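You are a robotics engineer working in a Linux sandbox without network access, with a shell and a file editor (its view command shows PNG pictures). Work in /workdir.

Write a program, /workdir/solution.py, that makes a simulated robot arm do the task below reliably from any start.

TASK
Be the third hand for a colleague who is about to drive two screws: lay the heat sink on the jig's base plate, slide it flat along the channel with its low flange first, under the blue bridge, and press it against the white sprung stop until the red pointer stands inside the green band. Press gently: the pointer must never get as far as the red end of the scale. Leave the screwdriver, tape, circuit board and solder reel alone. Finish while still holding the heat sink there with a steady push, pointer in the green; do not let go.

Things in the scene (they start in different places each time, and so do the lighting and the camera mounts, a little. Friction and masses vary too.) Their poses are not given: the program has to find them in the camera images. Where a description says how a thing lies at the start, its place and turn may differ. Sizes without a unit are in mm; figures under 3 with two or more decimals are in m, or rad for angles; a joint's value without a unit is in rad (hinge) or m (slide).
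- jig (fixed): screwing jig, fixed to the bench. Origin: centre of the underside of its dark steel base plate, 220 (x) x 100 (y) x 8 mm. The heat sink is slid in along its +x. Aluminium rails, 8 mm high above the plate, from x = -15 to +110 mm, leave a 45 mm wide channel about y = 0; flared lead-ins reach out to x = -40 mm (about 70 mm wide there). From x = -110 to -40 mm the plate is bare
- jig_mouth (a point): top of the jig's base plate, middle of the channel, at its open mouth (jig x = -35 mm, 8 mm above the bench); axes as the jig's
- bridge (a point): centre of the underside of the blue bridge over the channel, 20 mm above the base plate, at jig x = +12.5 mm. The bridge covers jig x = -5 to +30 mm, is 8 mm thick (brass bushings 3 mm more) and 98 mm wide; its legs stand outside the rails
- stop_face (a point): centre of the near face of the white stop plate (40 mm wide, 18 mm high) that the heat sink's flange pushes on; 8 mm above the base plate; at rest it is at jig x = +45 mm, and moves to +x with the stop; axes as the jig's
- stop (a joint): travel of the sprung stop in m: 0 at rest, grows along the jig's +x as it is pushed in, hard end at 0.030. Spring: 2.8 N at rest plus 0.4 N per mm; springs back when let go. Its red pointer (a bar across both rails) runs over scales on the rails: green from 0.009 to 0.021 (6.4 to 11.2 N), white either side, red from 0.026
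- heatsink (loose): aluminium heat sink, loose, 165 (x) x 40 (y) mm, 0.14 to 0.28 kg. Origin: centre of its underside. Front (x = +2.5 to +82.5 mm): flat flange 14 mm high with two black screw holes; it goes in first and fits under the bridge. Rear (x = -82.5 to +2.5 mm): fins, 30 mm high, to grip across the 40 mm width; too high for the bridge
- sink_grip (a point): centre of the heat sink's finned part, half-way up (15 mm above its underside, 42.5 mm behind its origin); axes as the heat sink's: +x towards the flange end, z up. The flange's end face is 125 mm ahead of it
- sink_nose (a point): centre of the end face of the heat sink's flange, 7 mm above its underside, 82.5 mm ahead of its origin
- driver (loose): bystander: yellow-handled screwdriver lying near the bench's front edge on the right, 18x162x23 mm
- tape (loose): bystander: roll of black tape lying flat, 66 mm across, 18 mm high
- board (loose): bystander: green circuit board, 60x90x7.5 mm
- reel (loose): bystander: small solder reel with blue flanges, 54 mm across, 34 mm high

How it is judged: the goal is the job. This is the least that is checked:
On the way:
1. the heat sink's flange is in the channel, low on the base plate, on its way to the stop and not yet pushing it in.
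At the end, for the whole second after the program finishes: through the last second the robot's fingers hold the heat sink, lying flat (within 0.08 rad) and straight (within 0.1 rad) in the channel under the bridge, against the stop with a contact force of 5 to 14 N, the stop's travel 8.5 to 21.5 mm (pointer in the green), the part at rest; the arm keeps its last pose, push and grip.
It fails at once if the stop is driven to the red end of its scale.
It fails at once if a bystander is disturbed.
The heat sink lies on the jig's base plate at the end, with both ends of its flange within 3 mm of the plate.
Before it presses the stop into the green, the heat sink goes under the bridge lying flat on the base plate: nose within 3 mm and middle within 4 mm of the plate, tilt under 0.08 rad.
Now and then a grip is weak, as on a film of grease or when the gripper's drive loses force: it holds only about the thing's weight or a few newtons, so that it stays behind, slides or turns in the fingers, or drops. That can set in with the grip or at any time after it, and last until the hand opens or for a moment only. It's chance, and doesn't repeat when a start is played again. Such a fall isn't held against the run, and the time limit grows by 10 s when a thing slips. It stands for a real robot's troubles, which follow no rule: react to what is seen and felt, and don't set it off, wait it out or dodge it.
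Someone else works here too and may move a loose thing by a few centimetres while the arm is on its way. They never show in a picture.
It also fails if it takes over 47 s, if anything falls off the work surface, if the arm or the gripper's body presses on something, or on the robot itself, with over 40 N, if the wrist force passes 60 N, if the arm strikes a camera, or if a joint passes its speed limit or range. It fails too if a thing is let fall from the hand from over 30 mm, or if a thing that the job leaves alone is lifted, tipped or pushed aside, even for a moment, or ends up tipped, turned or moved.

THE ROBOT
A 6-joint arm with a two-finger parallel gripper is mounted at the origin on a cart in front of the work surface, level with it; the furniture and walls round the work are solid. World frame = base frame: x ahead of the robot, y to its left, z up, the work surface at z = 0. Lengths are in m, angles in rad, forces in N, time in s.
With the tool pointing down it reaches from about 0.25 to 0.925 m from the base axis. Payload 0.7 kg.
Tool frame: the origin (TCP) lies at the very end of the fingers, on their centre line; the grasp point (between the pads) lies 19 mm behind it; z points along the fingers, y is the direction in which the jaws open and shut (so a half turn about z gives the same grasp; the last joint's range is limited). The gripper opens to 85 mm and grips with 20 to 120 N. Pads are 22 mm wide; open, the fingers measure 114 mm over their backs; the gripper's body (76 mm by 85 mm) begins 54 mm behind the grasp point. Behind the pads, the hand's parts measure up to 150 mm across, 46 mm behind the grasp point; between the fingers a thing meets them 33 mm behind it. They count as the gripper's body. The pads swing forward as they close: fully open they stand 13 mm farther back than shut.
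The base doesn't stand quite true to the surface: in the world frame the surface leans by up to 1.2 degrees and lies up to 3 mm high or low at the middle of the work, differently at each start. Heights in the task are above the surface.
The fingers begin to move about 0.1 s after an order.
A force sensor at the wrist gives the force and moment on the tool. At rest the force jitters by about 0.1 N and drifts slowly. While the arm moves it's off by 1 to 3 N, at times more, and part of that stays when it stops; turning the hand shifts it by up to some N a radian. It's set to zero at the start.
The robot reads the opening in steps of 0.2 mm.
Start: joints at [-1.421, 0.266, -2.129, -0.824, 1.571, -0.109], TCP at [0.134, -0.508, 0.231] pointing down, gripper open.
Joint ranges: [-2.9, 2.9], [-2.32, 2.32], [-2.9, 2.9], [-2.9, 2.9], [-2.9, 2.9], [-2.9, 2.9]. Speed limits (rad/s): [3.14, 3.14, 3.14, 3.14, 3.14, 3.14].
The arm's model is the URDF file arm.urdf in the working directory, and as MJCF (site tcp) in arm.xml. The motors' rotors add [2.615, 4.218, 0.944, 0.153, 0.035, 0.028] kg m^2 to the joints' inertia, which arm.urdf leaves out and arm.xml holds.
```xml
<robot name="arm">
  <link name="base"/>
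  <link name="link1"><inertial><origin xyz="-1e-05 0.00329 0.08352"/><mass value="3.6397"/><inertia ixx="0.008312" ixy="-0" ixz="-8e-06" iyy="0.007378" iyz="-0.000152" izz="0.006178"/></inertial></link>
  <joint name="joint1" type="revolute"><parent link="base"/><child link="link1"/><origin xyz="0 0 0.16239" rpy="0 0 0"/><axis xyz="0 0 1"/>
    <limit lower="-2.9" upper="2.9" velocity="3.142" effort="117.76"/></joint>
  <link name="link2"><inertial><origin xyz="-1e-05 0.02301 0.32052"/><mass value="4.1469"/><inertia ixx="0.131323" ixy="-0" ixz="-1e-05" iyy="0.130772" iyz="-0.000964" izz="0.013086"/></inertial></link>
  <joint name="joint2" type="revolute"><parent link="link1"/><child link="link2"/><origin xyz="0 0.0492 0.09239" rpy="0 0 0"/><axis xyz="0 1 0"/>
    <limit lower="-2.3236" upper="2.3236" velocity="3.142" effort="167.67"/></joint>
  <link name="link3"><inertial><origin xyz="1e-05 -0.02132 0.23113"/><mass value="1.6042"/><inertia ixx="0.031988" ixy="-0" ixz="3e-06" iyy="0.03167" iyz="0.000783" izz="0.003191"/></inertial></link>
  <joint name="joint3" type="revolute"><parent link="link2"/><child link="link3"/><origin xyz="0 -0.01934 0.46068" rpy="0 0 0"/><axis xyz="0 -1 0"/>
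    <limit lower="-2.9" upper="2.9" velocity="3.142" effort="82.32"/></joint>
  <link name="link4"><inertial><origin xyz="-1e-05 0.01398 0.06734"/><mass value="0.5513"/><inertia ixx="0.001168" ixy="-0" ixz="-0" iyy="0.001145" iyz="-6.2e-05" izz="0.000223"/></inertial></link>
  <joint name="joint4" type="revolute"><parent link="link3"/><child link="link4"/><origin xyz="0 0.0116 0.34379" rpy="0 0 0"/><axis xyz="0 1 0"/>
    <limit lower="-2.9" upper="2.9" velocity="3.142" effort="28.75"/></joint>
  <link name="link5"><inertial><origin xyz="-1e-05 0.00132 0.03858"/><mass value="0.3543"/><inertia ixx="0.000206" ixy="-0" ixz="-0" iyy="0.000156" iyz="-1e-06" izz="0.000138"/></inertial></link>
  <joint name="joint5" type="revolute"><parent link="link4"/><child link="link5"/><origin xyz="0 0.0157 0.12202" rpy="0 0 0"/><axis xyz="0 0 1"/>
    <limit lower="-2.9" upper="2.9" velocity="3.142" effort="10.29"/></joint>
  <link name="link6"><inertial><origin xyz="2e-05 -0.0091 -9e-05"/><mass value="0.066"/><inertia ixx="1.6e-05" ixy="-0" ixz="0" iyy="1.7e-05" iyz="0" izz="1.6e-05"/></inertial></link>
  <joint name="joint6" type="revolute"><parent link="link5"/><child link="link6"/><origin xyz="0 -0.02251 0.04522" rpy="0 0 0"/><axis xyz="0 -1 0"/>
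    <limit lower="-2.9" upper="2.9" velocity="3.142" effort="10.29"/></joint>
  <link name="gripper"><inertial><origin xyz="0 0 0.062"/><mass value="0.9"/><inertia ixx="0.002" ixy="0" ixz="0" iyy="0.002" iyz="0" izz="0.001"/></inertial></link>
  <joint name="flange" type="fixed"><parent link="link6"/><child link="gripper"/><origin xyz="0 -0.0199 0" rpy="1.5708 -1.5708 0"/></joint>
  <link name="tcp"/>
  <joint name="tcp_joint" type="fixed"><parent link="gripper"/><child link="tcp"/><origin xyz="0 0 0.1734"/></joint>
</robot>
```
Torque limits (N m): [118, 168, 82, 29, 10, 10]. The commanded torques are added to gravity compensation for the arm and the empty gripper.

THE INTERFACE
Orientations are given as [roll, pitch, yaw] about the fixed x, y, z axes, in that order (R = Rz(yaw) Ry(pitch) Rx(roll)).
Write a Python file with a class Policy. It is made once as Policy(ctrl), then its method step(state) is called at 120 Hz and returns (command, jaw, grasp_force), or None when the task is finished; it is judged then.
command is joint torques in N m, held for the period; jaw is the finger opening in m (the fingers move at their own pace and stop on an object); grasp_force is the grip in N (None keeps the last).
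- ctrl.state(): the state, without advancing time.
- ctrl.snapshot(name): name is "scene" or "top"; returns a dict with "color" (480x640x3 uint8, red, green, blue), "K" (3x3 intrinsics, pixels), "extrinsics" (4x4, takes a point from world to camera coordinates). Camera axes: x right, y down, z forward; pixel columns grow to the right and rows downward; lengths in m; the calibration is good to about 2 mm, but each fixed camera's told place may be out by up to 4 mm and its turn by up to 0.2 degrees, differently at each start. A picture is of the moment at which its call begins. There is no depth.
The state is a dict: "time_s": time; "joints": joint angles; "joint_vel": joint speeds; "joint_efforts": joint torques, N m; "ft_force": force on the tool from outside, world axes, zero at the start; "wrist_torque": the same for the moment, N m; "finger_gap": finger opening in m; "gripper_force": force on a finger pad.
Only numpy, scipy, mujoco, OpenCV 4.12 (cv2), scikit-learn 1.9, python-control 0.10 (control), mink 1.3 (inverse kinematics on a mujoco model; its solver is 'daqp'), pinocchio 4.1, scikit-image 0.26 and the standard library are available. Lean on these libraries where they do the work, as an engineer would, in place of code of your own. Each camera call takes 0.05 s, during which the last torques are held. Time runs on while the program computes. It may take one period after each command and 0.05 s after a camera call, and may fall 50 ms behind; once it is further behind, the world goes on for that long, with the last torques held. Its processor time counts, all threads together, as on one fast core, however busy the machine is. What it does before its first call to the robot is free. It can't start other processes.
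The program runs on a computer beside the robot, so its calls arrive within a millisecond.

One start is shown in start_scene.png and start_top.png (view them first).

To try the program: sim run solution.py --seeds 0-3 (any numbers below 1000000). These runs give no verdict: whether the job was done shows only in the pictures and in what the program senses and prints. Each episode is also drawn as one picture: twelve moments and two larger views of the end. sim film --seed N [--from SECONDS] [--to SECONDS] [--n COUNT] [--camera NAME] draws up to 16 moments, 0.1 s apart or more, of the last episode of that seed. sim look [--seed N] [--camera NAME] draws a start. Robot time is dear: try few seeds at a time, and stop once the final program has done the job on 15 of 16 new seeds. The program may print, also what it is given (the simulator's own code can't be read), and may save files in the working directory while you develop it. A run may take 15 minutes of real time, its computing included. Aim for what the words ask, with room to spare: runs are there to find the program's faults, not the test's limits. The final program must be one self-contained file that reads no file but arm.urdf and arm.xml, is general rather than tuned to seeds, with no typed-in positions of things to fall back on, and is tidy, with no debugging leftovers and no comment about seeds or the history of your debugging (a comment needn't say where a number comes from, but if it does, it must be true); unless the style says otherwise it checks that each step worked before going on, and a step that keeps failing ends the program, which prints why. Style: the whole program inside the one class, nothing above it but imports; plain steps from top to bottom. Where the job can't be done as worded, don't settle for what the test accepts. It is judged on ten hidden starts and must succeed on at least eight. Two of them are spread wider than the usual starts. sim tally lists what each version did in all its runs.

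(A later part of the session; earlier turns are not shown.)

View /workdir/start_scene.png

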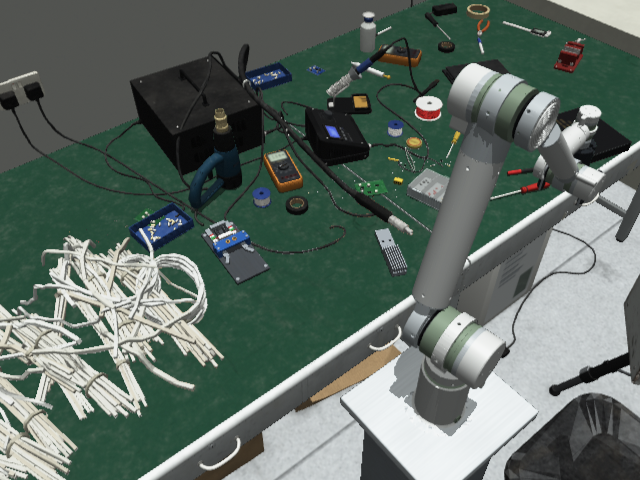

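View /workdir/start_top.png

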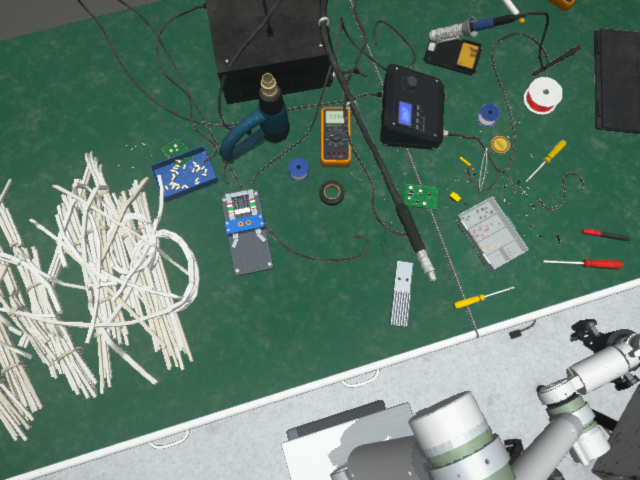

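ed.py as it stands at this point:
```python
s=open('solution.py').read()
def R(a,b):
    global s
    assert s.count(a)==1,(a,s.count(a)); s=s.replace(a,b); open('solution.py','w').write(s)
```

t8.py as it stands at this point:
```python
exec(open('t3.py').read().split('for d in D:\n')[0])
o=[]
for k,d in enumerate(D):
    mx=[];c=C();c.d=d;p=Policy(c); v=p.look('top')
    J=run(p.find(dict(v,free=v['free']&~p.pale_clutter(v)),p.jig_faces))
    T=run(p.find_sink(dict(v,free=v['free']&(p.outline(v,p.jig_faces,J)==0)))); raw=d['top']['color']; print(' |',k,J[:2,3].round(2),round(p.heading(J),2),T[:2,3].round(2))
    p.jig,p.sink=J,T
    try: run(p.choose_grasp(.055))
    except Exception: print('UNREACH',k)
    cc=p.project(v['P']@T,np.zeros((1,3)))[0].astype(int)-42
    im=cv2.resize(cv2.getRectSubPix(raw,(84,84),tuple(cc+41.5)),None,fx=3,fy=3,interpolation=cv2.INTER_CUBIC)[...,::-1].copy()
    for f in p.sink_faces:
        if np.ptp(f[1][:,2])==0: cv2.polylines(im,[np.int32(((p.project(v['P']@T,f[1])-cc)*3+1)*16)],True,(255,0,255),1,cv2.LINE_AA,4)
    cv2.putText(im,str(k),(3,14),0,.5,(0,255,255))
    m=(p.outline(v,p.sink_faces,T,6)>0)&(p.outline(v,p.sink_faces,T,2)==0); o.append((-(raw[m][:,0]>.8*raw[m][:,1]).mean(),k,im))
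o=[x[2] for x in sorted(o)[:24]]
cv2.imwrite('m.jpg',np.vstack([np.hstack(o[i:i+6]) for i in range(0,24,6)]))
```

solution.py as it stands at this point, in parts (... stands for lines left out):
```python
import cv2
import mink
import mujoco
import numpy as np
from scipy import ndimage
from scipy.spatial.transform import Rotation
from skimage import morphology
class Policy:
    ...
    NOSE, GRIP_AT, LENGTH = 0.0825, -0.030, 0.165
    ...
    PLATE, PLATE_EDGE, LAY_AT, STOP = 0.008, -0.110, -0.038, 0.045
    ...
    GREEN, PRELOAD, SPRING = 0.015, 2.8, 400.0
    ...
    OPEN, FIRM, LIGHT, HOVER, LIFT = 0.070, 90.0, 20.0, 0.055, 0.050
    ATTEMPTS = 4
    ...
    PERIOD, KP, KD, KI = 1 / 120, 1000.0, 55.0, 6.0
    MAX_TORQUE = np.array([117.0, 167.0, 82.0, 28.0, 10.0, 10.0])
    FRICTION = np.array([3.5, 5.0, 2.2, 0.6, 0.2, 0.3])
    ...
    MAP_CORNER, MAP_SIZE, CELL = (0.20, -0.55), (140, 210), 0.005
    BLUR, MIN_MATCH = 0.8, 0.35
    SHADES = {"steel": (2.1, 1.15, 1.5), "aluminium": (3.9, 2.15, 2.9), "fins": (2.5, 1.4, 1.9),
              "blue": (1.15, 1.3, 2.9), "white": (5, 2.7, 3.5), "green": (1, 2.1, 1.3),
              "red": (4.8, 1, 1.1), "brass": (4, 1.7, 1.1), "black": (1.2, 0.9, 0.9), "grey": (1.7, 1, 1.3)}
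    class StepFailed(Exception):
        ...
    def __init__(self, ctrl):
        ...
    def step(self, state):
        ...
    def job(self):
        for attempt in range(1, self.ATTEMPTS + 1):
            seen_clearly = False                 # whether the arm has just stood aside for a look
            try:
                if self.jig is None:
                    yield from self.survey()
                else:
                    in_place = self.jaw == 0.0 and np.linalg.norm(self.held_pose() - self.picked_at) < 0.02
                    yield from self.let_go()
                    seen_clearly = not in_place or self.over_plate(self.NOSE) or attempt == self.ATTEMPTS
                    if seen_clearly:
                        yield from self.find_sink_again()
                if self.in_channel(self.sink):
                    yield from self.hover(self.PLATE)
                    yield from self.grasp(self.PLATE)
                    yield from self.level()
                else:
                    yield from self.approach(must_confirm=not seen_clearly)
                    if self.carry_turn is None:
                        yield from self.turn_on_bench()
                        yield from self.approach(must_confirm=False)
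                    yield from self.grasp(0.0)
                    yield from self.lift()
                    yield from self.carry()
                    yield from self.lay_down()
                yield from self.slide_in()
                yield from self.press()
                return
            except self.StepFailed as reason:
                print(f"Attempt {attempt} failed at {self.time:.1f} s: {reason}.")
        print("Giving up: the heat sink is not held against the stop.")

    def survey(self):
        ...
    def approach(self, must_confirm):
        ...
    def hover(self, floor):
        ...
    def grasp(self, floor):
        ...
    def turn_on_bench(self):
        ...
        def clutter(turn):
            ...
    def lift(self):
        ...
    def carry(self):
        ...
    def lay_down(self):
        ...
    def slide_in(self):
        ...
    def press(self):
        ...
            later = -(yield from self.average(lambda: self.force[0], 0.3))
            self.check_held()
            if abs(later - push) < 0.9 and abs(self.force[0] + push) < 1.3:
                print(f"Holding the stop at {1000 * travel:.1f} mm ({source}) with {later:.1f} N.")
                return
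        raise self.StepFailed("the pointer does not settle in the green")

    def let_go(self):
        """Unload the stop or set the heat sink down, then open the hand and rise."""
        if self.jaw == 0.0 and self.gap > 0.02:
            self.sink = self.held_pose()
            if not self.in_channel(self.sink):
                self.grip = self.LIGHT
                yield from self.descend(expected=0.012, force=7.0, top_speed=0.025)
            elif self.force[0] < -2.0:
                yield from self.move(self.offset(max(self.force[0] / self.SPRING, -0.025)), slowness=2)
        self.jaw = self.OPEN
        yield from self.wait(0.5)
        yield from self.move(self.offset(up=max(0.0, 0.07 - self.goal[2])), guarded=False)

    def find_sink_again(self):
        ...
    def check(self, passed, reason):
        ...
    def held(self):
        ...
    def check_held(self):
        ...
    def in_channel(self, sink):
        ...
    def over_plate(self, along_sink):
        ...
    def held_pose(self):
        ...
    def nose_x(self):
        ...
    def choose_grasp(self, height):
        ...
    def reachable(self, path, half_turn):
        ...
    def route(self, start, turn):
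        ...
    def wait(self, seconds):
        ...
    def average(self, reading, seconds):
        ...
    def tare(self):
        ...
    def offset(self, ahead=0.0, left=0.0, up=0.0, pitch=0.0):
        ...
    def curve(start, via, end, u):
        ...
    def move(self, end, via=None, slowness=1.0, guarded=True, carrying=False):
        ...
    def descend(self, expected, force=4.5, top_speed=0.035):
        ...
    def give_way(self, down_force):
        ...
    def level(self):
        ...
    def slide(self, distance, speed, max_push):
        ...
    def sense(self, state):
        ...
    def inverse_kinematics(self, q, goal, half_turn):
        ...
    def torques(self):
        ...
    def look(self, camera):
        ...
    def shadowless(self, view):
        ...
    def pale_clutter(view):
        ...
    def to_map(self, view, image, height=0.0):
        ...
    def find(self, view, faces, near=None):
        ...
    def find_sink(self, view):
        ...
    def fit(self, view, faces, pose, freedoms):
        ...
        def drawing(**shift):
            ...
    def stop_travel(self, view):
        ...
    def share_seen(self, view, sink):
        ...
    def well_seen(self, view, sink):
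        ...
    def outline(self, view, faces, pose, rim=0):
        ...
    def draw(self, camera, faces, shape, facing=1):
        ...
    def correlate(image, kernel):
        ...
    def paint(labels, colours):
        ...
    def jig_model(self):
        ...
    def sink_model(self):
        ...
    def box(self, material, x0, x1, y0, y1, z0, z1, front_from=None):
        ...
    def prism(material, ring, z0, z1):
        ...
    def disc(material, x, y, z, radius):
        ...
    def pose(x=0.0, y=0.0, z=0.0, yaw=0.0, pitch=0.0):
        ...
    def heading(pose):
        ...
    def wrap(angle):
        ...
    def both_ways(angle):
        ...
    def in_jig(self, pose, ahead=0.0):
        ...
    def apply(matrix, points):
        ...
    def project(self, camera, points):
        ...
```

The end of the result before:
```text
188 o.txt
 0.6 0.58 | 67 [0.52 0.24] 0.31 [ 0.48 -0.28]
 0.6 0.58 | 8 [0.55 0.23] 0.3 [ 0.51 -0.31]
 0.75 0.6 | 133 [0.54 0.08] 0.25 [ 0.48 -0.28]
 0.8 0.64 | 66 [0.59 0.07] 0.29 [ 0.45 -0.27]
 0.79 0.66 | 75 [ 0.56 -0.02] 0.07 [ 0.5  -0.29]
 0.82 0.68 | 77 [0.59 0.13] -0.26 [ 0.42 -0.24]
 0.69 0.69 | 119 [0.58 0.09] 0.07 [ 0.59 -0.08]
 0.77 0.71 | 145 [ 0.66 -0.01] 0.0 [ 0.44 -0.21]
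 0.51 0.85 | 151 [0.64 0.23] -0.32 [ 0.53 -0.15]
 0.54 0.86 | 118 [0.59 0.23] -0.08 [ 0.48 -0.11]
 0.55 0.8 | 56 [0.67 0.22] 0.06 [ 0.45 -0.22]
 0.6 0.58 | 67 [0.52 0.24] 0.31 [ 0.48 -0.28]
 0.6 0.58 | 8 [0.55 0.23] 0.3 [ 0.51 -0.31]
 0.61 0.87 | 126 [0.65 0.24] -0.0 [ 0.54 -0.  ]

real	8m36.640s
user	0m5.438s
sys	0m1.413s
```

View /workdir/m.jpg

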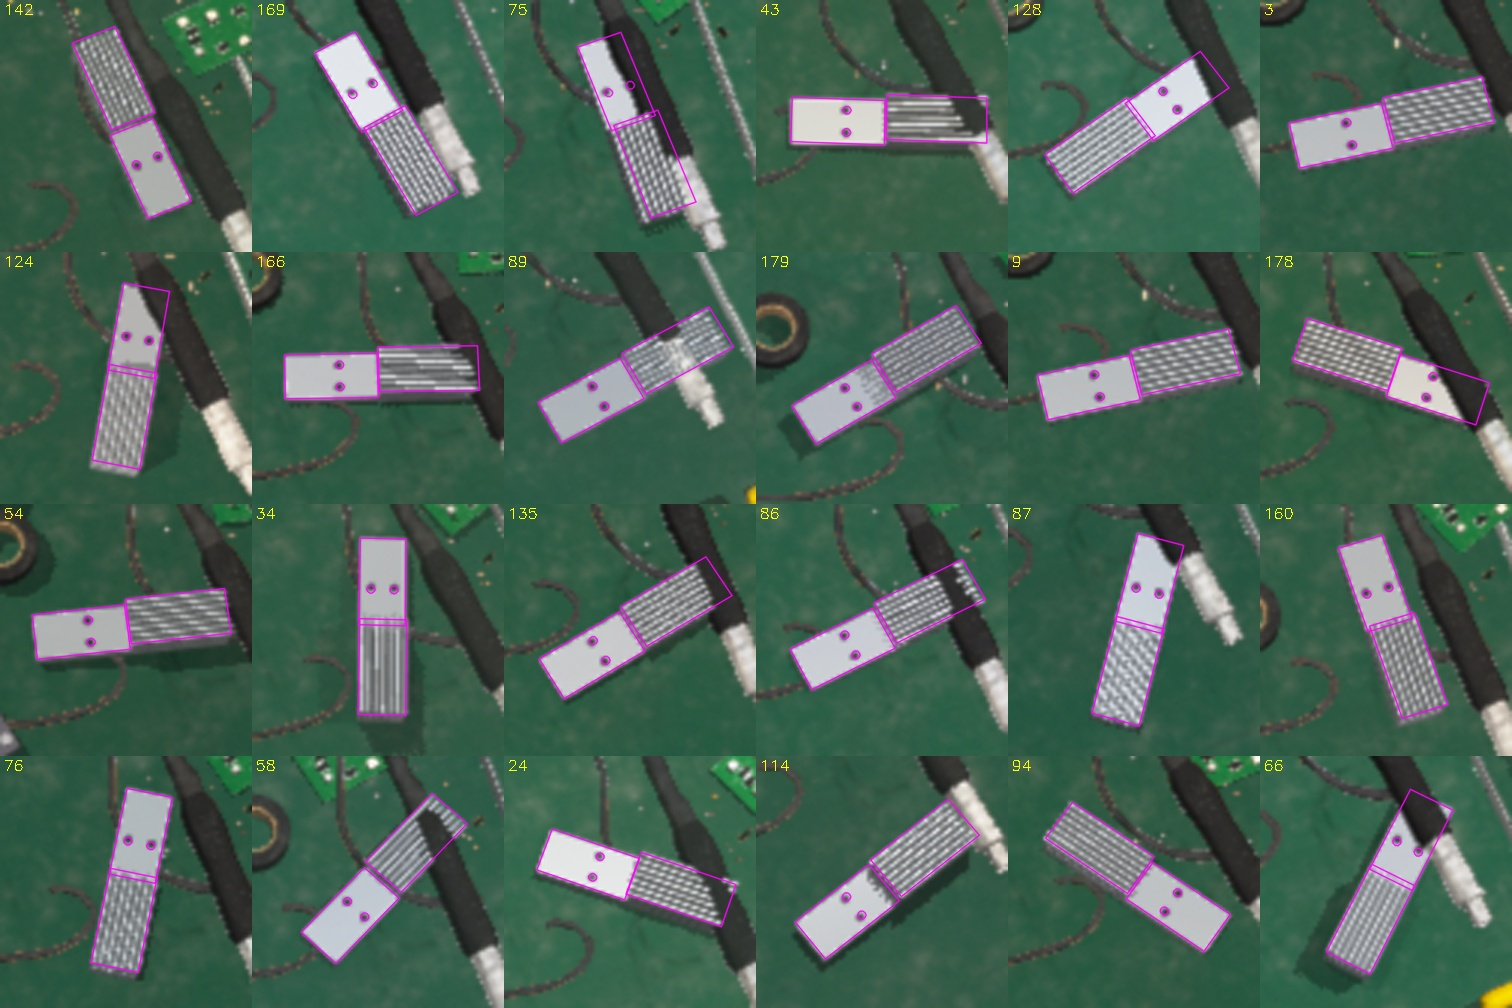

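```bash
cd /workdir; python - <<'E'
import ed
from ed import R
s=ed.s
R(s[s.index("                    in_place ="):s.index("                if self.in_channel(self.sink):\n                    yield from self.hover")],"                    seen_clearly = yield from self.start_over()\n")
R('''    def let_go(''','''    def start_over(self):
        """Let go after a failed step. Unless the heat sink is still where it was gripped, look for it."""
        in_place = self.jaw == 0.0 and np.linalg.norm(self.held_pose() - self.picked_at) < 0.02
        yield from self.let_go()
        if in_place and not self.over_plate(self.NOSE):
            return False
        yield from self.find_sink_again()
        return True

    def let_go(''')
E
sed -i 's/; exec(src)/.replace("        if front > rear:","        self.st=(rear,front)\\n        if front > rear:"); exec(src)/' t3.py
sed -i 's/o.append((-(raw.*mean(),k,im))/o.append((-2 if k in (67,133,77,119,145) else -min(p.st)\/max(p.st),k,im)); cv2.putText(im,"%d %d"%p.st,(60,14),0,.5,(0,255,255))/; s/\[:24\]/[:12]/; s/range(0,24,6)/range(0,12,6)/' t8.py; OMP_NUM_THREADS=1 python t8.py > o.txt
```

View /workdir/m.jpg

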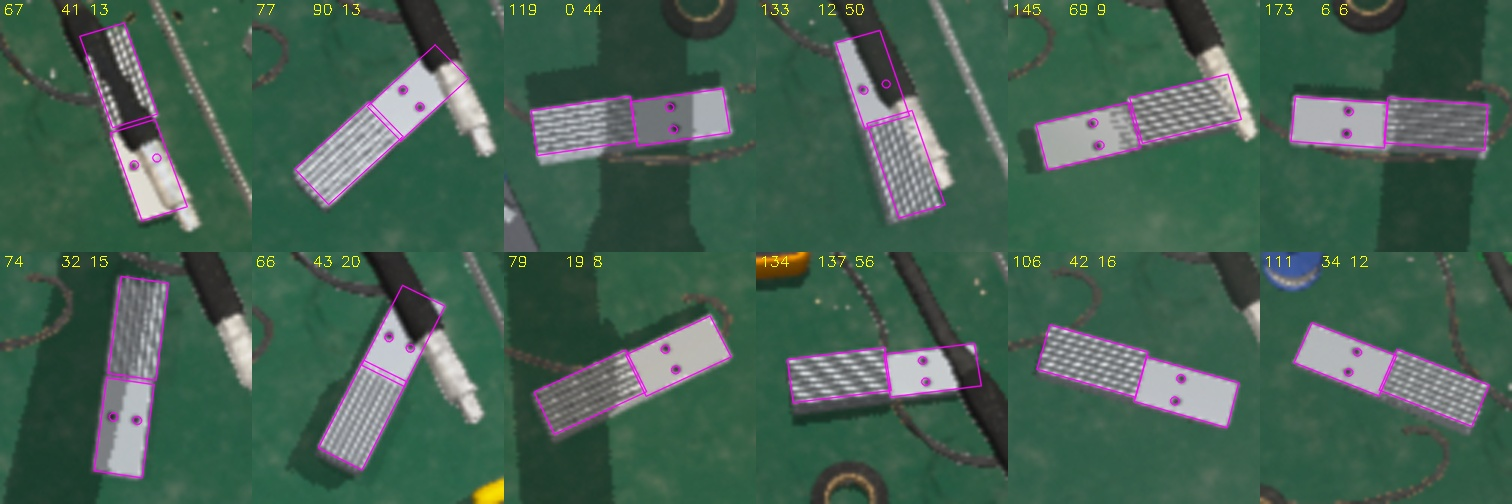

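```bash
cd /workdir; python - <<'E'
from ed import R
R('''np.abs(view["raw"][..., 0] - view["image"][..., 0])
''','''view["free"] & (np.abs(view["raw"][..., 0] / (view["image"][..., 0] + 1) - 1) > 0.06)
''')
R('''(np.sum((stripes > 0.4 * view["bench"][0]) & view["free"]
                              & (self.outline(view, half, sink) > 0)) for half in halves)''','''(stripes[self.outline(view, half, sink) > 0].sum() for half in halves)''')
E
OMP_NUM_THREADS=1 python t8.py > o.txt
```

View /workdir/m.jpg

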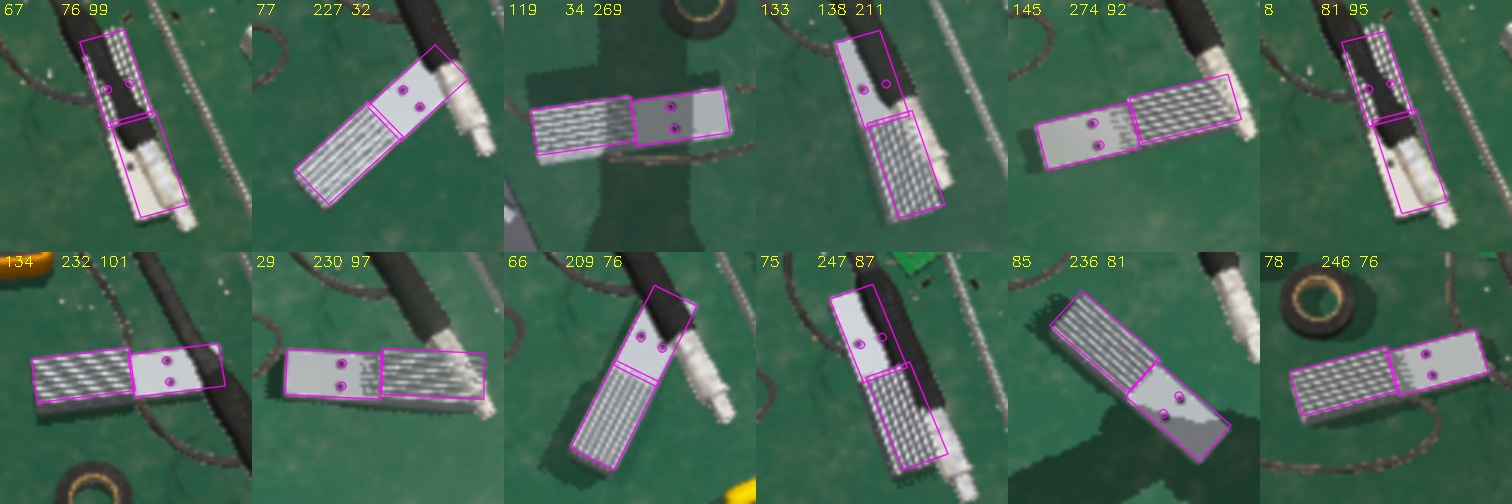

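```bash
cd /workdir; python - <<'E'
from ed import R
R('''view["free"] & (np.abs(view["raw"][..., 0] / (view["image"][..., 0] + 1) - 1) > 0.06)
''','''np.abs(view["raw"][..., 0] / (view["image"][..., 0] + 1) - 1) > 0.06
''')
R('''(stripes[self.outline(view, half, sink) > 0].sum() for half in halves)''','''(stripes[view["free"] & (self.outline(view, half, sink) > 0)].mean() for half in halves)''')
E
sed -i 's/"%d %d"/"%.2f %.2f"/' t8.py; OMP_NUM_THREADS=1 python t8.py > o.txt
cat > fault.txt <<'E'

def F(s,r):
    tq,jaw,g=r
    if s.id==4030:
        if not hasattr(s,'ft') and s.phase=='lift' and s.time>s.t0+.3: s.ft=s.time; print('FAULT low force')
        if hasattr(s,'ft') and s.time<s.ft+1: g=20.
    return tq,jaw,g
Policy.FAULT=F
E
cat solution.py devtail.txt fault.txt > devf.py; sim run devf.py --seeds 3002,2003 | grep -v "  fit"
```

View /workdir/m.jpg

```text
seed 3002: ran (25.63 s)
  peaks (forces smoothed over 0.04 s; joint_speed as a share of its limit): {'wrist_N': 9.3, 'joint_speed': 0.41}
  printed:
    find_sink_again t=6.6 z=0.1500 p=0.000 F=[ 0.1 -0.   0.1] gap=69.9 gf=0 nose=[-537. -498.] q3=-2.29 q6=0.28 
    approach t=8.2 z=0.0549 p=-0.220 F=[-0.   0.5  0.1] gap=69.9 gf=0 nose=[-194.2 -349.6] q3=-2.43 q6=0.30 
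    grasp t=11.8 z=0.0078 p=-0.220 F=[-1.6 -0.3  7.9] gap=38.2 gf=93 nose=[-194.3 -350.4] q3=-2.41 q6=0.30 
    FAULT low force
    lift t=12.5 z=0.0573 p=-0.220 F=[ 0.1  0.3 -1.6] gap=38.2 gf=91 nose=[-194.5 -350.2] q3=-2.43 q6=0.30 
    carry t=14.1 z=0.0572 p=-0.220 F=[ 0.2  0.9 -1.3] gap=38.2 gf=91 nose=[-38.4  -0. ] q3=-2.56 q6=-0.37 
    lay_down t=17.5 z=0.0165 p=-0.212 F=[-0.4  0.3  8. ] gap=38.2 gf=92 nose=[-38.5   0.4] q3=-2.54 q6=-0.37 
    slide_in t=21.2 z=0.0175 p=-0.217 F=[ 1.2 -0.2  6.5] gap=38.2 gf=92 nose=[33.4  0.2] q3=-2.34 q6=-0.32 
       edge 0.0085
       edge 0.0155
    Holding the stop at 15.5 mm (seen) with 8.8 N.
    press t=24.3 z=0.0184 p=-0.217 F=[-8.8  1.3  2.7] gap=38.2 gf=92 nose=[56.6  0.4] q3=-2.27 q6=-0.30 
    id 4030 cpu ms 50/99 [ 0.  11.2] jolt 11.5
seed 2003: ran (29.83 s)
  peaks (forces smoothed over 0.04 s; joint_speed as a share of its limit): {'wrist_N': 10.67, 'joint_speed': 0.63}
  printed:
    find_sink_again t=8.2 z=0.1501 p=0.000 F=[-4.5 -3.3 -0. ] gap=69.9 gf=0 nose=[-590.1 -453.2] q3=-2.29 q6=2.59 
    approach t=10.0 z=0.0551 p=-0.220 F=[-4.6 -1.5 -0.3] gap=69.9 gf=0 nose=[-274.1 -464.8] q3=-1.83 q6=2.67 
    grasp t=13.4 z=0.0090 p=-0.220 F=[-1.7  0.9  9.9] gap=38.2 gf=92 nose=[-274.2 -466.2] q3=-1.83 q6=2.66 
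    lift t=14.2 z=0.0582 p=-0.220 F=[ 0.3  0.  -1.6] gap=38.2 gf=90 nose=[-274.8 -465.5] q3=-1.83 q6=2.66 
    carry t=16.9 z=0.0586 p=-0.220 F=[-4.2 -3.5 -1.9] gap=38.2 gf=90 nose=[-38.   -0.2] q3=-2.63 q6=-0.01 
    lay_down t=20.7 z=0.0121 p=-0.220 F=[-0.8 -0.   9. ] gap=38.2 gf=91 nose=[-38.6   0.4] q3=-2.60 q6=-0.01 
    slide_in t=24.5 z=0.0126 p=-0.223 F=[ 2.  -0.   8.7] gap=38.2 gf=91 nose=[33.1  0.4] q3=-2.40 q6=-0.01 
       edge None
       edge None
    Holding the stop at 15.2 mm (felt) with 8.9 N.
    press t=28.5 z=0.0136 p=-0.223 F=[-9.  -0.2  2.5] gap=38.2 gf=91 nose=[68.3  0.7] q3=-2.30 q6=-0.01 
    id 7730 cpu ms 50/99 [ 0.  11.8] jolt 12.4
seed 2003 drawn, picture: /workdir/pics/film_71_2003.png
seed 3002 drawn, picture: /workdir/pics/film_71_3002.png
2 run
```

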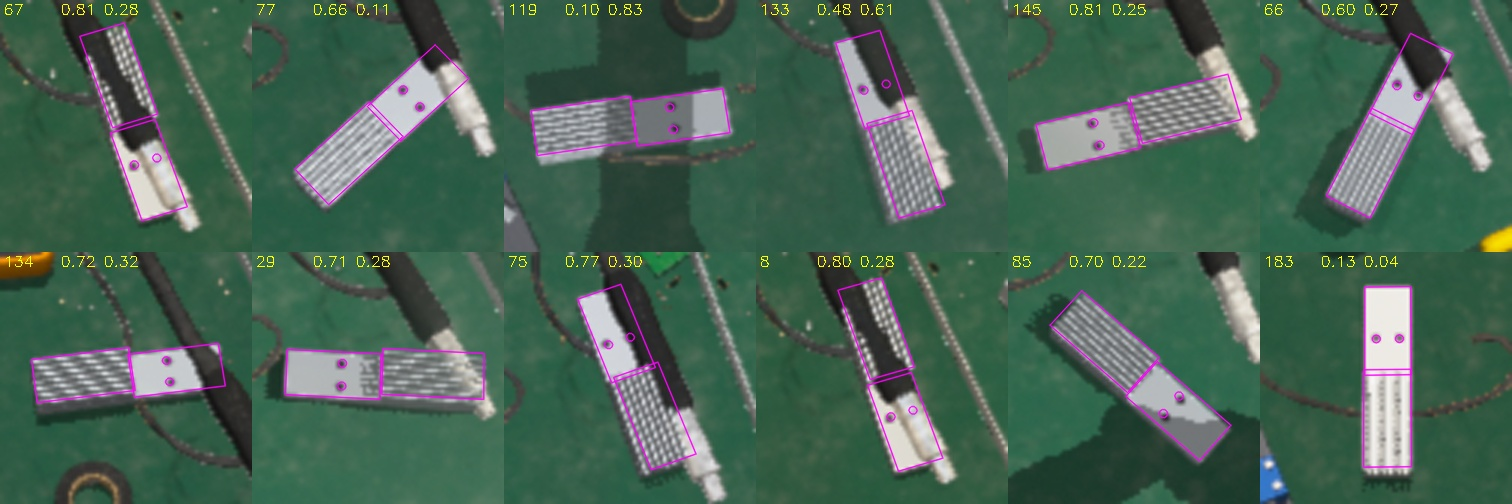

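```bash
cd /workdir; python - <<'E'
from ed import R
R("                self.grip = self.LIGHT\n","                self.jaw, self.grip = 0.02, self.LIGHT   # lets a tilted heat sink turn flat as it lands\n")
R("in_place = self.jaw == 0.0","in_place = self.jaw < self.OPEN")
R("if self.jaw == 0.0 and self.gap > 0.02","if self.jaw < self.OPEN and self.gap > 0.025")
E
sed -i 's/g=20\./g=20.; jaw=.02/' fault.txt; cat solution.py devtail.txt fault.txt > devf.py; sim run devf.py --seeds 3002 | grep -v "  fit"
```

```text
seed 3002: ran (25.63 s)
  peaks (forces smoothed over 0.04 s; joint_speed as a share of its limit): {'wrist_N': 9.3, 'joint_speed': 0.41}
  printed:
    find_sink_again t=6.6 z=0.1500 p=0.000 F=[ 0.1 -0.   0.1] gap=69.9 gf=0 nose=[-537. -498.] q3=-2.29 q6=0.28 
    approach t=8.2 z=0.0549 p=-0.220 F=[-0.   0.5  0.1] gap=69.9 gf=0 nose=[-194.2 -349.6] q3=-2.43 q6=0.30 
    grasp t=11.8 z=0.0078 p=-0.220 F=[-1.6 -0.3  7.9] gap=38.2 gf=93 nose=[-194.3 -350.4] q3=-2.41 q6=0.30 
    FAULT low force
    lift t=12.5 z=0.0573 p=-0.220 F=[ 0.1  0.3 -1.6] gap=38.2 gf=91 nose=[-194.5 -350.2] q3=-2.43 q6=0.30 
    carry t=14.1 z=0.0572 p=-0.220 F=[ 0.2  0.9 -1.3] gap=38.2 gf=91 nose=[-38.4  -0. ] q3=-2.56 q6=-0.37 
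    lay_down t=17.5 z=0.0165 p=-0.212 F=[-0.4  0.3  8. ] gap=38.2 gf=92 nose=[-38.5   0.4] q3=-2.54 q6=-0.37 
    slide_in t=21.2 z=0.0175 p=-0.217 F=[ 1.2 -0.2  6.5] gap=38.2 gf=92 nose=[33.4  0.2] q3=-2.34 q6=-0.32 
       edge 0.0085
       edge 0.0155
    Holding the stop at 15.5 mm (seen) with 8.8 N.
    press t=24.3 z=0.0184 p=-0.217 F=[-8.8  1.3  2.7] gap=38.2 gf=92 nose=[56.6  0.4] q3=-2.27 q6=-0.30 
    id 4030 cpu ms 50/99 [ 0.  11.6] jolt 11.5
seed 3002 drawn, picture: /workdir/pics/film_72_3002.png
1 run
```

```bash
cd /workdir; python - <<'E'
from ed import R
R("                self.jaw, self.grip = 0.02, self.LIGHT   # lets a tilted heat sink turn flat as it lands\n","")
R("force=7.0, top_speed=0.025","force=11.0, top_speed=0.025")
R("OPEN, FIRM, LIGHT, HOVER, LIFT = 0.070, 90.0, 20.0,","OPEN, FIRM, HOVER, LIFT = 0.070, 90.0,")
R("grip forces,","grip force,")
R("self.jaw, self.grip = self.OPEN, self.FIRM","self.jaw = self.OPEN")
R("self.jaw, self.grip, self.picked_at = 0.0, self.FIRM,","self.jaw, self.picked_at = 0.0,")
R("self.jaw, self.grip\n","self.jaw, self.FIRM\n")
E
grep -n "self.grip\b" solution.py
cat > fault.txt <<'E'

def sense(s,st):
    if not hasattr(s,'ft') and s.phase=='lift' and s.time>s.t0+.2: s.ft=s.time; print('FAULT low force')
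    if hasattr(s,'ft') and s.time<s.ft+1: st=dict(st,gripper_force=25.)
    Base.sense(s,st)
Policy.sense=sense
E
cat solution.py devtail.txt fault.txt > devf.py; sim run devf.py --seeds 3007 | grep -v "  fit"
```

```text
seed 3007: ran (32.82 s)
  peaks (forces smoothed over 0.04 s; joint_speed as a share of its limit): {'wrist_N': 19.21, 'joint_speed': 0.67}; upsets: ['heatsink was moved 22 mm at 2.9 s']
  printed:
    approach t=5.1 z=0.0554 p=-0.220 F=[ 2.  -2.4  0.2] gap=69.9 gf=0 nose=[-154.6 -251.8] q3=-2.22 q6=-2.61 
    grasp t=8.4 z=0.0113 p=-0.220 F=[ 1.3  0.7 19.3] gap=38.2 gf=91 nose=[-153.8 -251.9] q3=-2.23 q6=-2.61 
    FAULT low force
    Attempt 1 failed at 8.9 s: the grip gave way on the move.
    let_go t=11.7 z=0.0698 p=-0.220 F=[ 0.3 -0.   0.2] gap=69.9 gf=0 nose=[-154.6 -251.3] q3=-2.22 q6=-2.61 
    approach t=12.6 z=0.0549 p=-0.220 F=[-0.2  0.2  0. ] gap=69.9 gf=0 nose=[-155.5 -250.8] q3=-2.23 q6=-2.61 
    grasp t=15.9 z=0.0113 p=-0.220 F=[ 0.8  1.1 18.2] gap=38.2 gf=91 nose=[-154.9 -251.4] q3=-2.23 q6=-2.61 
    lift t=16.9 z=0.0607 p=-0.220 F=[ 0.2 -0.1 -1.6] gap=38.2 gf=90 nose=[-155.6 -251. ] q3=-2.23 q6=-2.61 
    carry t=19.7 z=0.0607 p=-0.220 F=[ 1.  -1.9 -1.4] gap=38.2 gf=90 nose=[-38.2  -0.3] q3=-2.63 q6=0.26 
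    lay_down t=23.6 z=0.0143 p=-0.217 F=[-0.6 -0.4  8.8] gap=38.2 gf=91 nose=[-38.3  -0.1] q3=-2.61 q6=0.25 
    slide_in t=28.0 z=0.0145 p=-0.222 F=[ 0.7 -0.7  6.6] gap=38.2 gf=91 nose=[33. -2.] q3=-2.42 q6=0.21 
       edge 0.01
       edge 0.0145
    Holding the stop at 14.5 mm (seen) with 9.1 N.
    press t=31.5 z=0.0153 p=-0.222 F=[-9.2 -0.8  2.5] gap=38.2 gf=91 nose=[60.6 -2.1] q3=-2.34 q6=0.20 
    id 784 cpu ms 50/99 [ 0.  10.9] jolt 19.8
seed 3007 drawn, picture: /workdir/pics/film_73_3007.png
1 run
```

```bash
cd /workdir; md5sum solution.py; for r in 4000-4003 4004-4007; do sim run solution.py --seeds $r; done | tee final1.txt
```

```text
06616c7e8d83a2d4f05d441572eb8312  solution.py
seed 4000: ran (27.77 s)
  peaks (forces smoothed over 0.04 s; joint_speed as a share of its limit): {'wrist_N': 17.75, 'joint_speed': 0.6}; upsets: ['heatsink was moved 28 mm at 2.8 s']
  printed:
    Holding the stop at 14.5 mm (seen) with 9.1 N.
seed 4001: ran (23.62 s)
  peaks (forces smoothed over 0.04 s; joint_speed as a share of its limit): {'wrist_N': 13.09, 'joint_speed': 0.39}
  printed:
    Holding the stop at 15.0 mm (seen) with 8.6 N.
seed 4002: ran (38.26 s)
  peaks (forces smoothed over 0.04 s; joint_speed as a share of its limit): {'wrist_N': 12.25, 'joint_speed': 0.63}; upsets: ['heatsink was moved 17 mm at 2.6 s']
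  printed:
    Attempt 1 failed at 12.4 s: the grip gave way on the move.
    Holding the stop at 15.0 mm (seen) with 8.4 N.
seed 4003: ran (23.62 s)
  peaks (forces smoothed over 0.04 s; joint_speed as a share of its limit): {'wrist_N': 9.42, 'joint_speed': 0.6}
  printed:
    Holding the stop at 15.0 mm (seen) with 9.2 N.
seed 4000 drawn, picture: /workdir/pics/film_77_4000.png
seed 4001 drawn, picture: /workdir/pics/film_77_4001.png
seed 4002 drawn, picture: /workdir/pics/film_77_4002.png
seed 4003 drawn, picture: /workdir/pics/film_77_4003.png
4 run
seed 4004: ran (35.84 s)
  peaks (forces smoothed over 0.04 s; joint_speed as a share of its limit): {'wrist_N': 9.21, 'joint_speed': 0.65}; upsets: ['heatsink was moved 32 mm at 2.6 s']
  printed:
    Holding the stop at 15.0 mm (seen) with 8.7 N.
seed 4005: ran (27.8 s)
  peaks (forces smoothed over 0.04 s; joint_speed as a share of its limit): {'wrist_N': 10.53, 'joint_speed': 0.48}
  printed:
    Attempt 1 failed at 7.4 s: the grip gave way on the move.
    Holding the stop at 15.5 mm (seen) with 9.3 N.
seed 4006: ran (26.04 s)
  peaks (forces smoothed over 0.04 s; joint_speed as a share of its limit): {'wrist_N': 9.19, 'joint_speed': 0.44}
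  printed:
    Holding the stop at 15.5 mm (seen) with 8.9 N.
seed 4007: ran (26.51 s)
  peaks (forces smoothed over 0.04 s; joint_speed as a share of its limit): {'wrist_N': 13.38, 'joint_speed': 0.61}; upsets: ['heatsink was moved 26 mm at 2.5 s']
  printed:
    Holding the stop at 15.0 mm (seen) with 9.8 N.
seed 4004 drawn, picture: /workdir/pics/film_81_4004.png
seed 4005 drawn, picture: /workdir/pics/film_81_4005.png
seed 4006 drawn, picture: /workdir/pics/film_81_4006.png
seed 4007 drawn, picture: /workdir/pics/film_81_4007.png
4 run
```

```bash
cd /workdir; for r in 4008-4011 4012-4015; do sim run solution.py --seeds $r; done | tee final2.txt
python - <<'E'
import cv2,numpy as np,re
o=[]
for f in re.findall(r'/workdir/\S+png',open('final1.txt').read()+open('final2.txt').read()):
    a=cv2.imread(f)[675:,:600]; b=a.astype(int)
    m=((b[...,0]>150)&(b[...,0]>2.2*b[...,2])&(b[...,1]>1.7*b[...,2])).astype(np.uint8); m[:180]=0
    n,l,st,c=cv2.connectedComponentsWithStats(cv2.dilate(m,np.ones((5,5)))); c=c[1+np.argmax(st[1:,4])] if n>1 else (220,240)
    im=cv2.resize(cv2.getRectSubPix(a,(74,60),(float(c[0]),float(c[1]-12))),None,fx=5,fy=5,interpolation=cv2.INTER_CUBIC); cv2.putText(im,f[-8:-4],(4,16),0,.6,(0,255,255)); o.append(im)
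cv2.imwrite('m.jpg',np.vstack([np.hstack(o[i:i+4]) for i in range(0,16,4)]))
E
```

View /workdir/m.jpg

```text
seed 4008: ran (25.58 s)
  peaks (forces smoothed over 0.04 s; joint_speed as a share of its limit): {'wrist_N': 9.39, 'joint_speed': 0.45}; upsets: ['heatsink was moved 23 mm at 2.4 s']
  printed:
    Holding the stop at 14.5 mm (seen) with 8.6 N.
seed 4009: ran (22.76 s)
  peaks (forces smoothed over 0.04 s; joint_speed as a share of its limit): {'wrist_N': 9.47, 'joint_speed': 0.5}
  printed:
    Holding the stop at 15.0 mm (seen) with 9.5 N.
seed 4010: ran (22.67 s)
  peaks (forces smoothed over 0.04 s; joint_speed as a share of its limit): {'wrist_N': 9.37, 'joint_speed': 0.52}; upsets: ['heatsink was moved 19 mm at 2.5 s']
  printed:
    Holding the stop at 15.5 mm (seen) with 9.2 N.
seed 4011: ran (23.54 s)
  peaks (forces smoothed over 0.04 s; joint_speed as a share of its limit): {'wrist_N': 18.2, 'joint_speed': 0.63}; upsets: ['heatsink was moved 21 mm at 2.6 s']
  printed:
    Holding the stop at 14.5 mm (seen) with 8.8 N.
seed 4008 drawn, picture: /workdir/pics/film_85_4008.png
seed 4009 drawn, picture: /workdir/pics/film_85_4009.png
seed 4010 drawn, picture: /workdir/pics/film_85_4010.png
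seed 4011 drawn, picture: /workdir/pics/film_85_4011.png
4 run
seed 4012: ran (22.94 s)
  peaks (forces smoothed over 0.04 s; joint_speed as a share of its limit): {'wrist_N': 19.88, 'joint_speed': 0.64}
  printed:
    Holding the stop at 15.5 mm (seen) with 9.2 N.
seed 4013: ran (23.71 s)
  peaks (forces smoothed over 0.04 s; joint_speed as a share of its limit): {'wrist_N': 17.87, 'joint_speed': 0.63}
  printed:
    Holding the stop at 15.0 mm (seen) with 8.7 N.
seed 4014: ran (21.79 s)
  peaks (forces smoothed over 0.04 s; joint_speed as a share of its limit): {'wrist_N': 18.24, 'joint_speed': 0.62}; upsets: ['heatsink was moved 34 mm at 2.3 s']
  printed:
    Holding the stop at 14.5 mm (seen) with 8.7 N.
seed 4015: ran (23.04 s)
  peaks (forces smoothed over 0.04 s; joint_speed as a share of its limit): {'wrist_N': 9.44, 'joint_speed': 0.64}
  printed:
    Holding the stop at 14.5 mm (seen) with 9.2 N.
seed 4012 drawn, picture: /workdir/pics/film_89_4012.png
seed 4013 drawn, picture: /workdir/pics/film_89_4013.png
seed 4014 drawn, picture: /workdir/pics/film_89_4014.png
seed 4015 drawn, picture: /workdir/pics/film_89_4015.png
4 run
```

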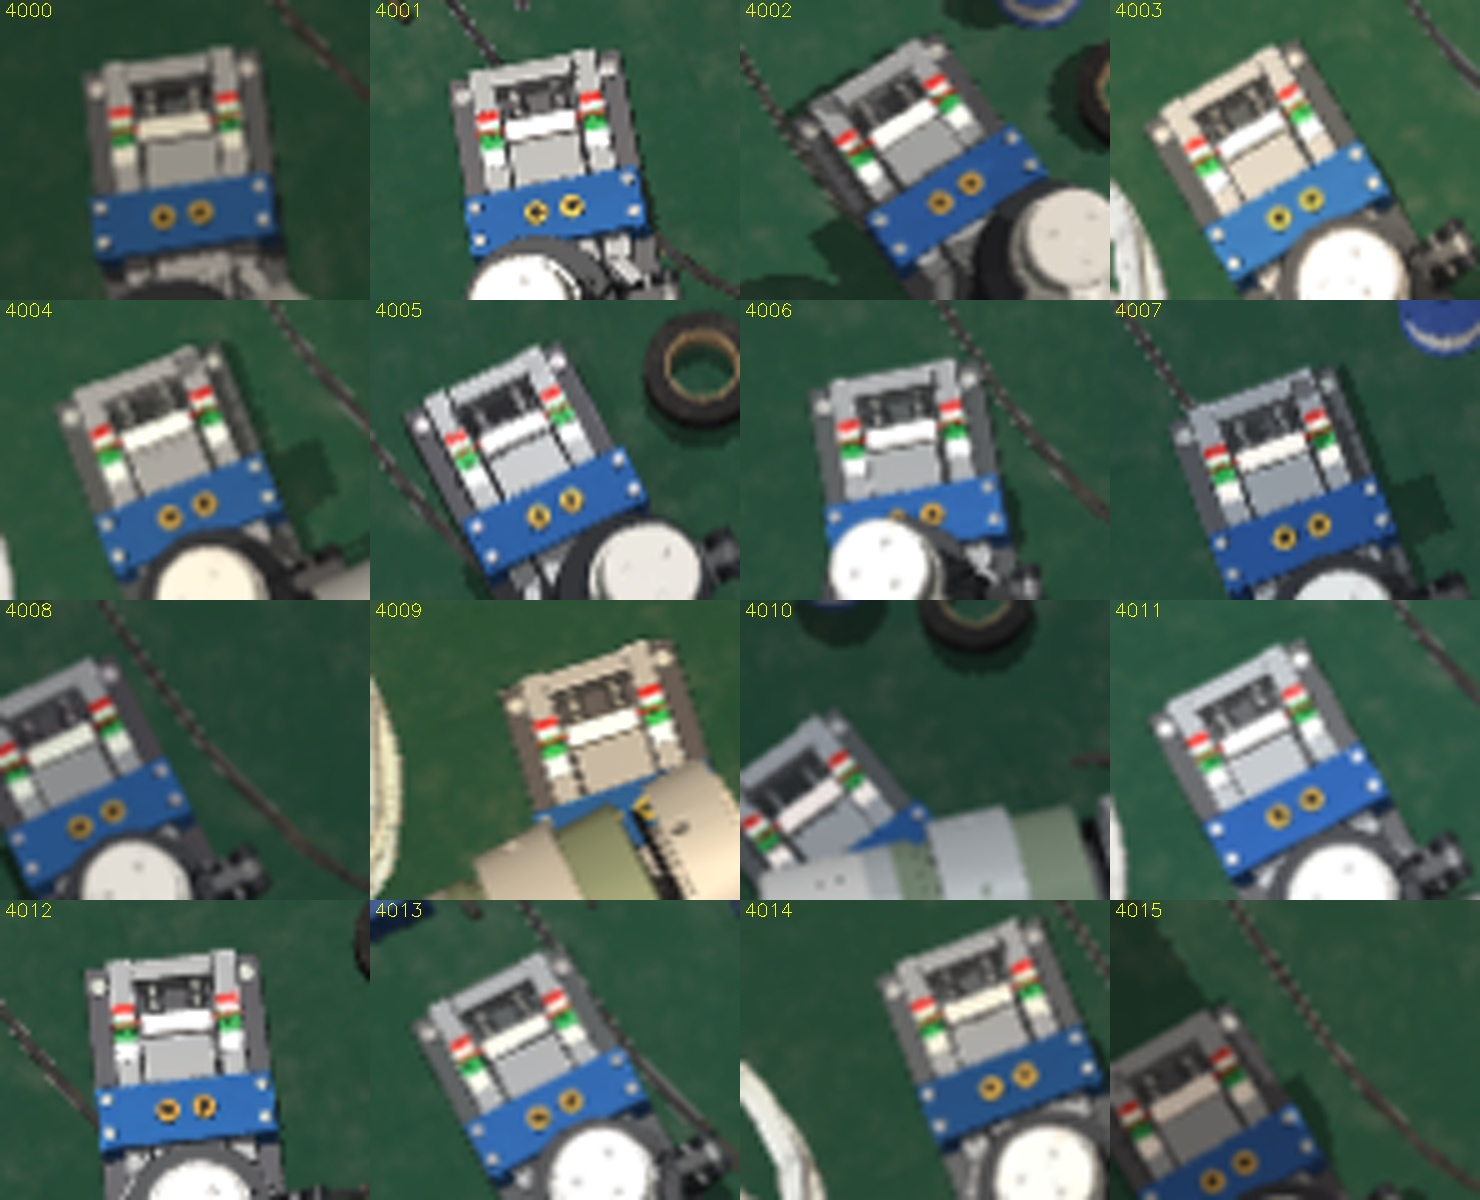

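```bash
cd /workdir; md5sum solution.py; grep -nE "seed|pickle|open\(|print\(" solution.py; grep -nE "^[^ ]" solution.py; wc -l solution.py; sim tally; rm -f dev.py devf.py devp.py exp.py vis.py cap.py t[0-9].py ed.py sh.py pl.py util.py {head,core,ctl,exp,vision,vconst,devtail,fault,probe,o}.txt m.jpg p.png z.png; rm -rf data looks __pycache__; ls
```

```text
06616c7e8d83a2d4f05d441572eb8312  solution.py
105:                print(f"Attempt {attempt} failed at {self.time:.1f} s: {reason}.")
106:        print("Giving up: the heat sink is not held against the stop.")
257:                print(f"Holding the stop at {1000 * travel:.1f} mm ({source}) with {later:.1f} N.")
1:import cv2
2:import mink
3:import mujoco
4:import numpy as np
5:from scipy import ndimage
6:from scipy.spatial.transform import Rotation
7:from skimage import morphology
10:class Policy:
783 solution.py
versions 1-10: 41 runs
version 11, dev.py: 1 runs, on seeds 1001; peak wrist force 11 N, highest fall 0 mm, largest shift of a thing to be left alone 0 mm
version 12, devp.py: 1 runs, on seeds 1001; peak wrist force 10 N, highest fall 0 mm, largest shift of a thing to be left alone 0 mm
version 13, solution.py: 8 runs, on seeds 2000-2007; peak wrist force 18 N, highest fall 0 mm, largest shift of a thing to be left alone 0 mm
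version 14, devf.py: 2 runs, on seeds 35,2003; peak wrist force 15 N, highest fall 0 mm, largest shift of a thing to be left alone 0 mm
version 15, devf.py: 3 runs, on seeds 35,1001,2003; peak wrist force 15 N, highest fall 0 mm, largest shift of a thing to be left alone 0 mm
version 16, dev.py: 3 runs, on seeds 10,56,2003; peak wrist force 15 N, highest fall 0 mm, largest shift of a thing to be left alone 0 mm
version 17, solution.py: 8 runs, on seeds 3000-3007; peak wrist force 24 N, highest fall 2 mm, largest shift of a thing to be left alone 0 mm
version 18, devp.py: 2 runs, on seeds 3002,3007; peak wrist force 21 N, highest fall 0 mm, largest shift of a thing to be left alone 0 mm
version 19, devf.py: 2 runs, on seeds 2003,3002; peak wrist force 11 N, highest fall 0 mm, largest shift of a thing to be left alone 0 mm
version 20, devf.py: 1 runs, on seeds 3002; peak wrist force 9 N, highest fall 0 mm, largest shift of a thing to be left alone 0 mm
version 21, devf.py: 1 runs, on seeds 3007; peak wrist force 19 N, highest fall 0 mm, largest shift of a thing to be left alone 0 mm
version 22, solution.py as it stands: 16 runs, on seeds 4000-4015; peak wrist force 20 N, highest fall 0 mm, largest shift of a thing to be left alone 0 mm
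arm.urdf
arm.xml
final1.txt
final2.txt
pics
solution.py
start_scene.png
start_top.png
```

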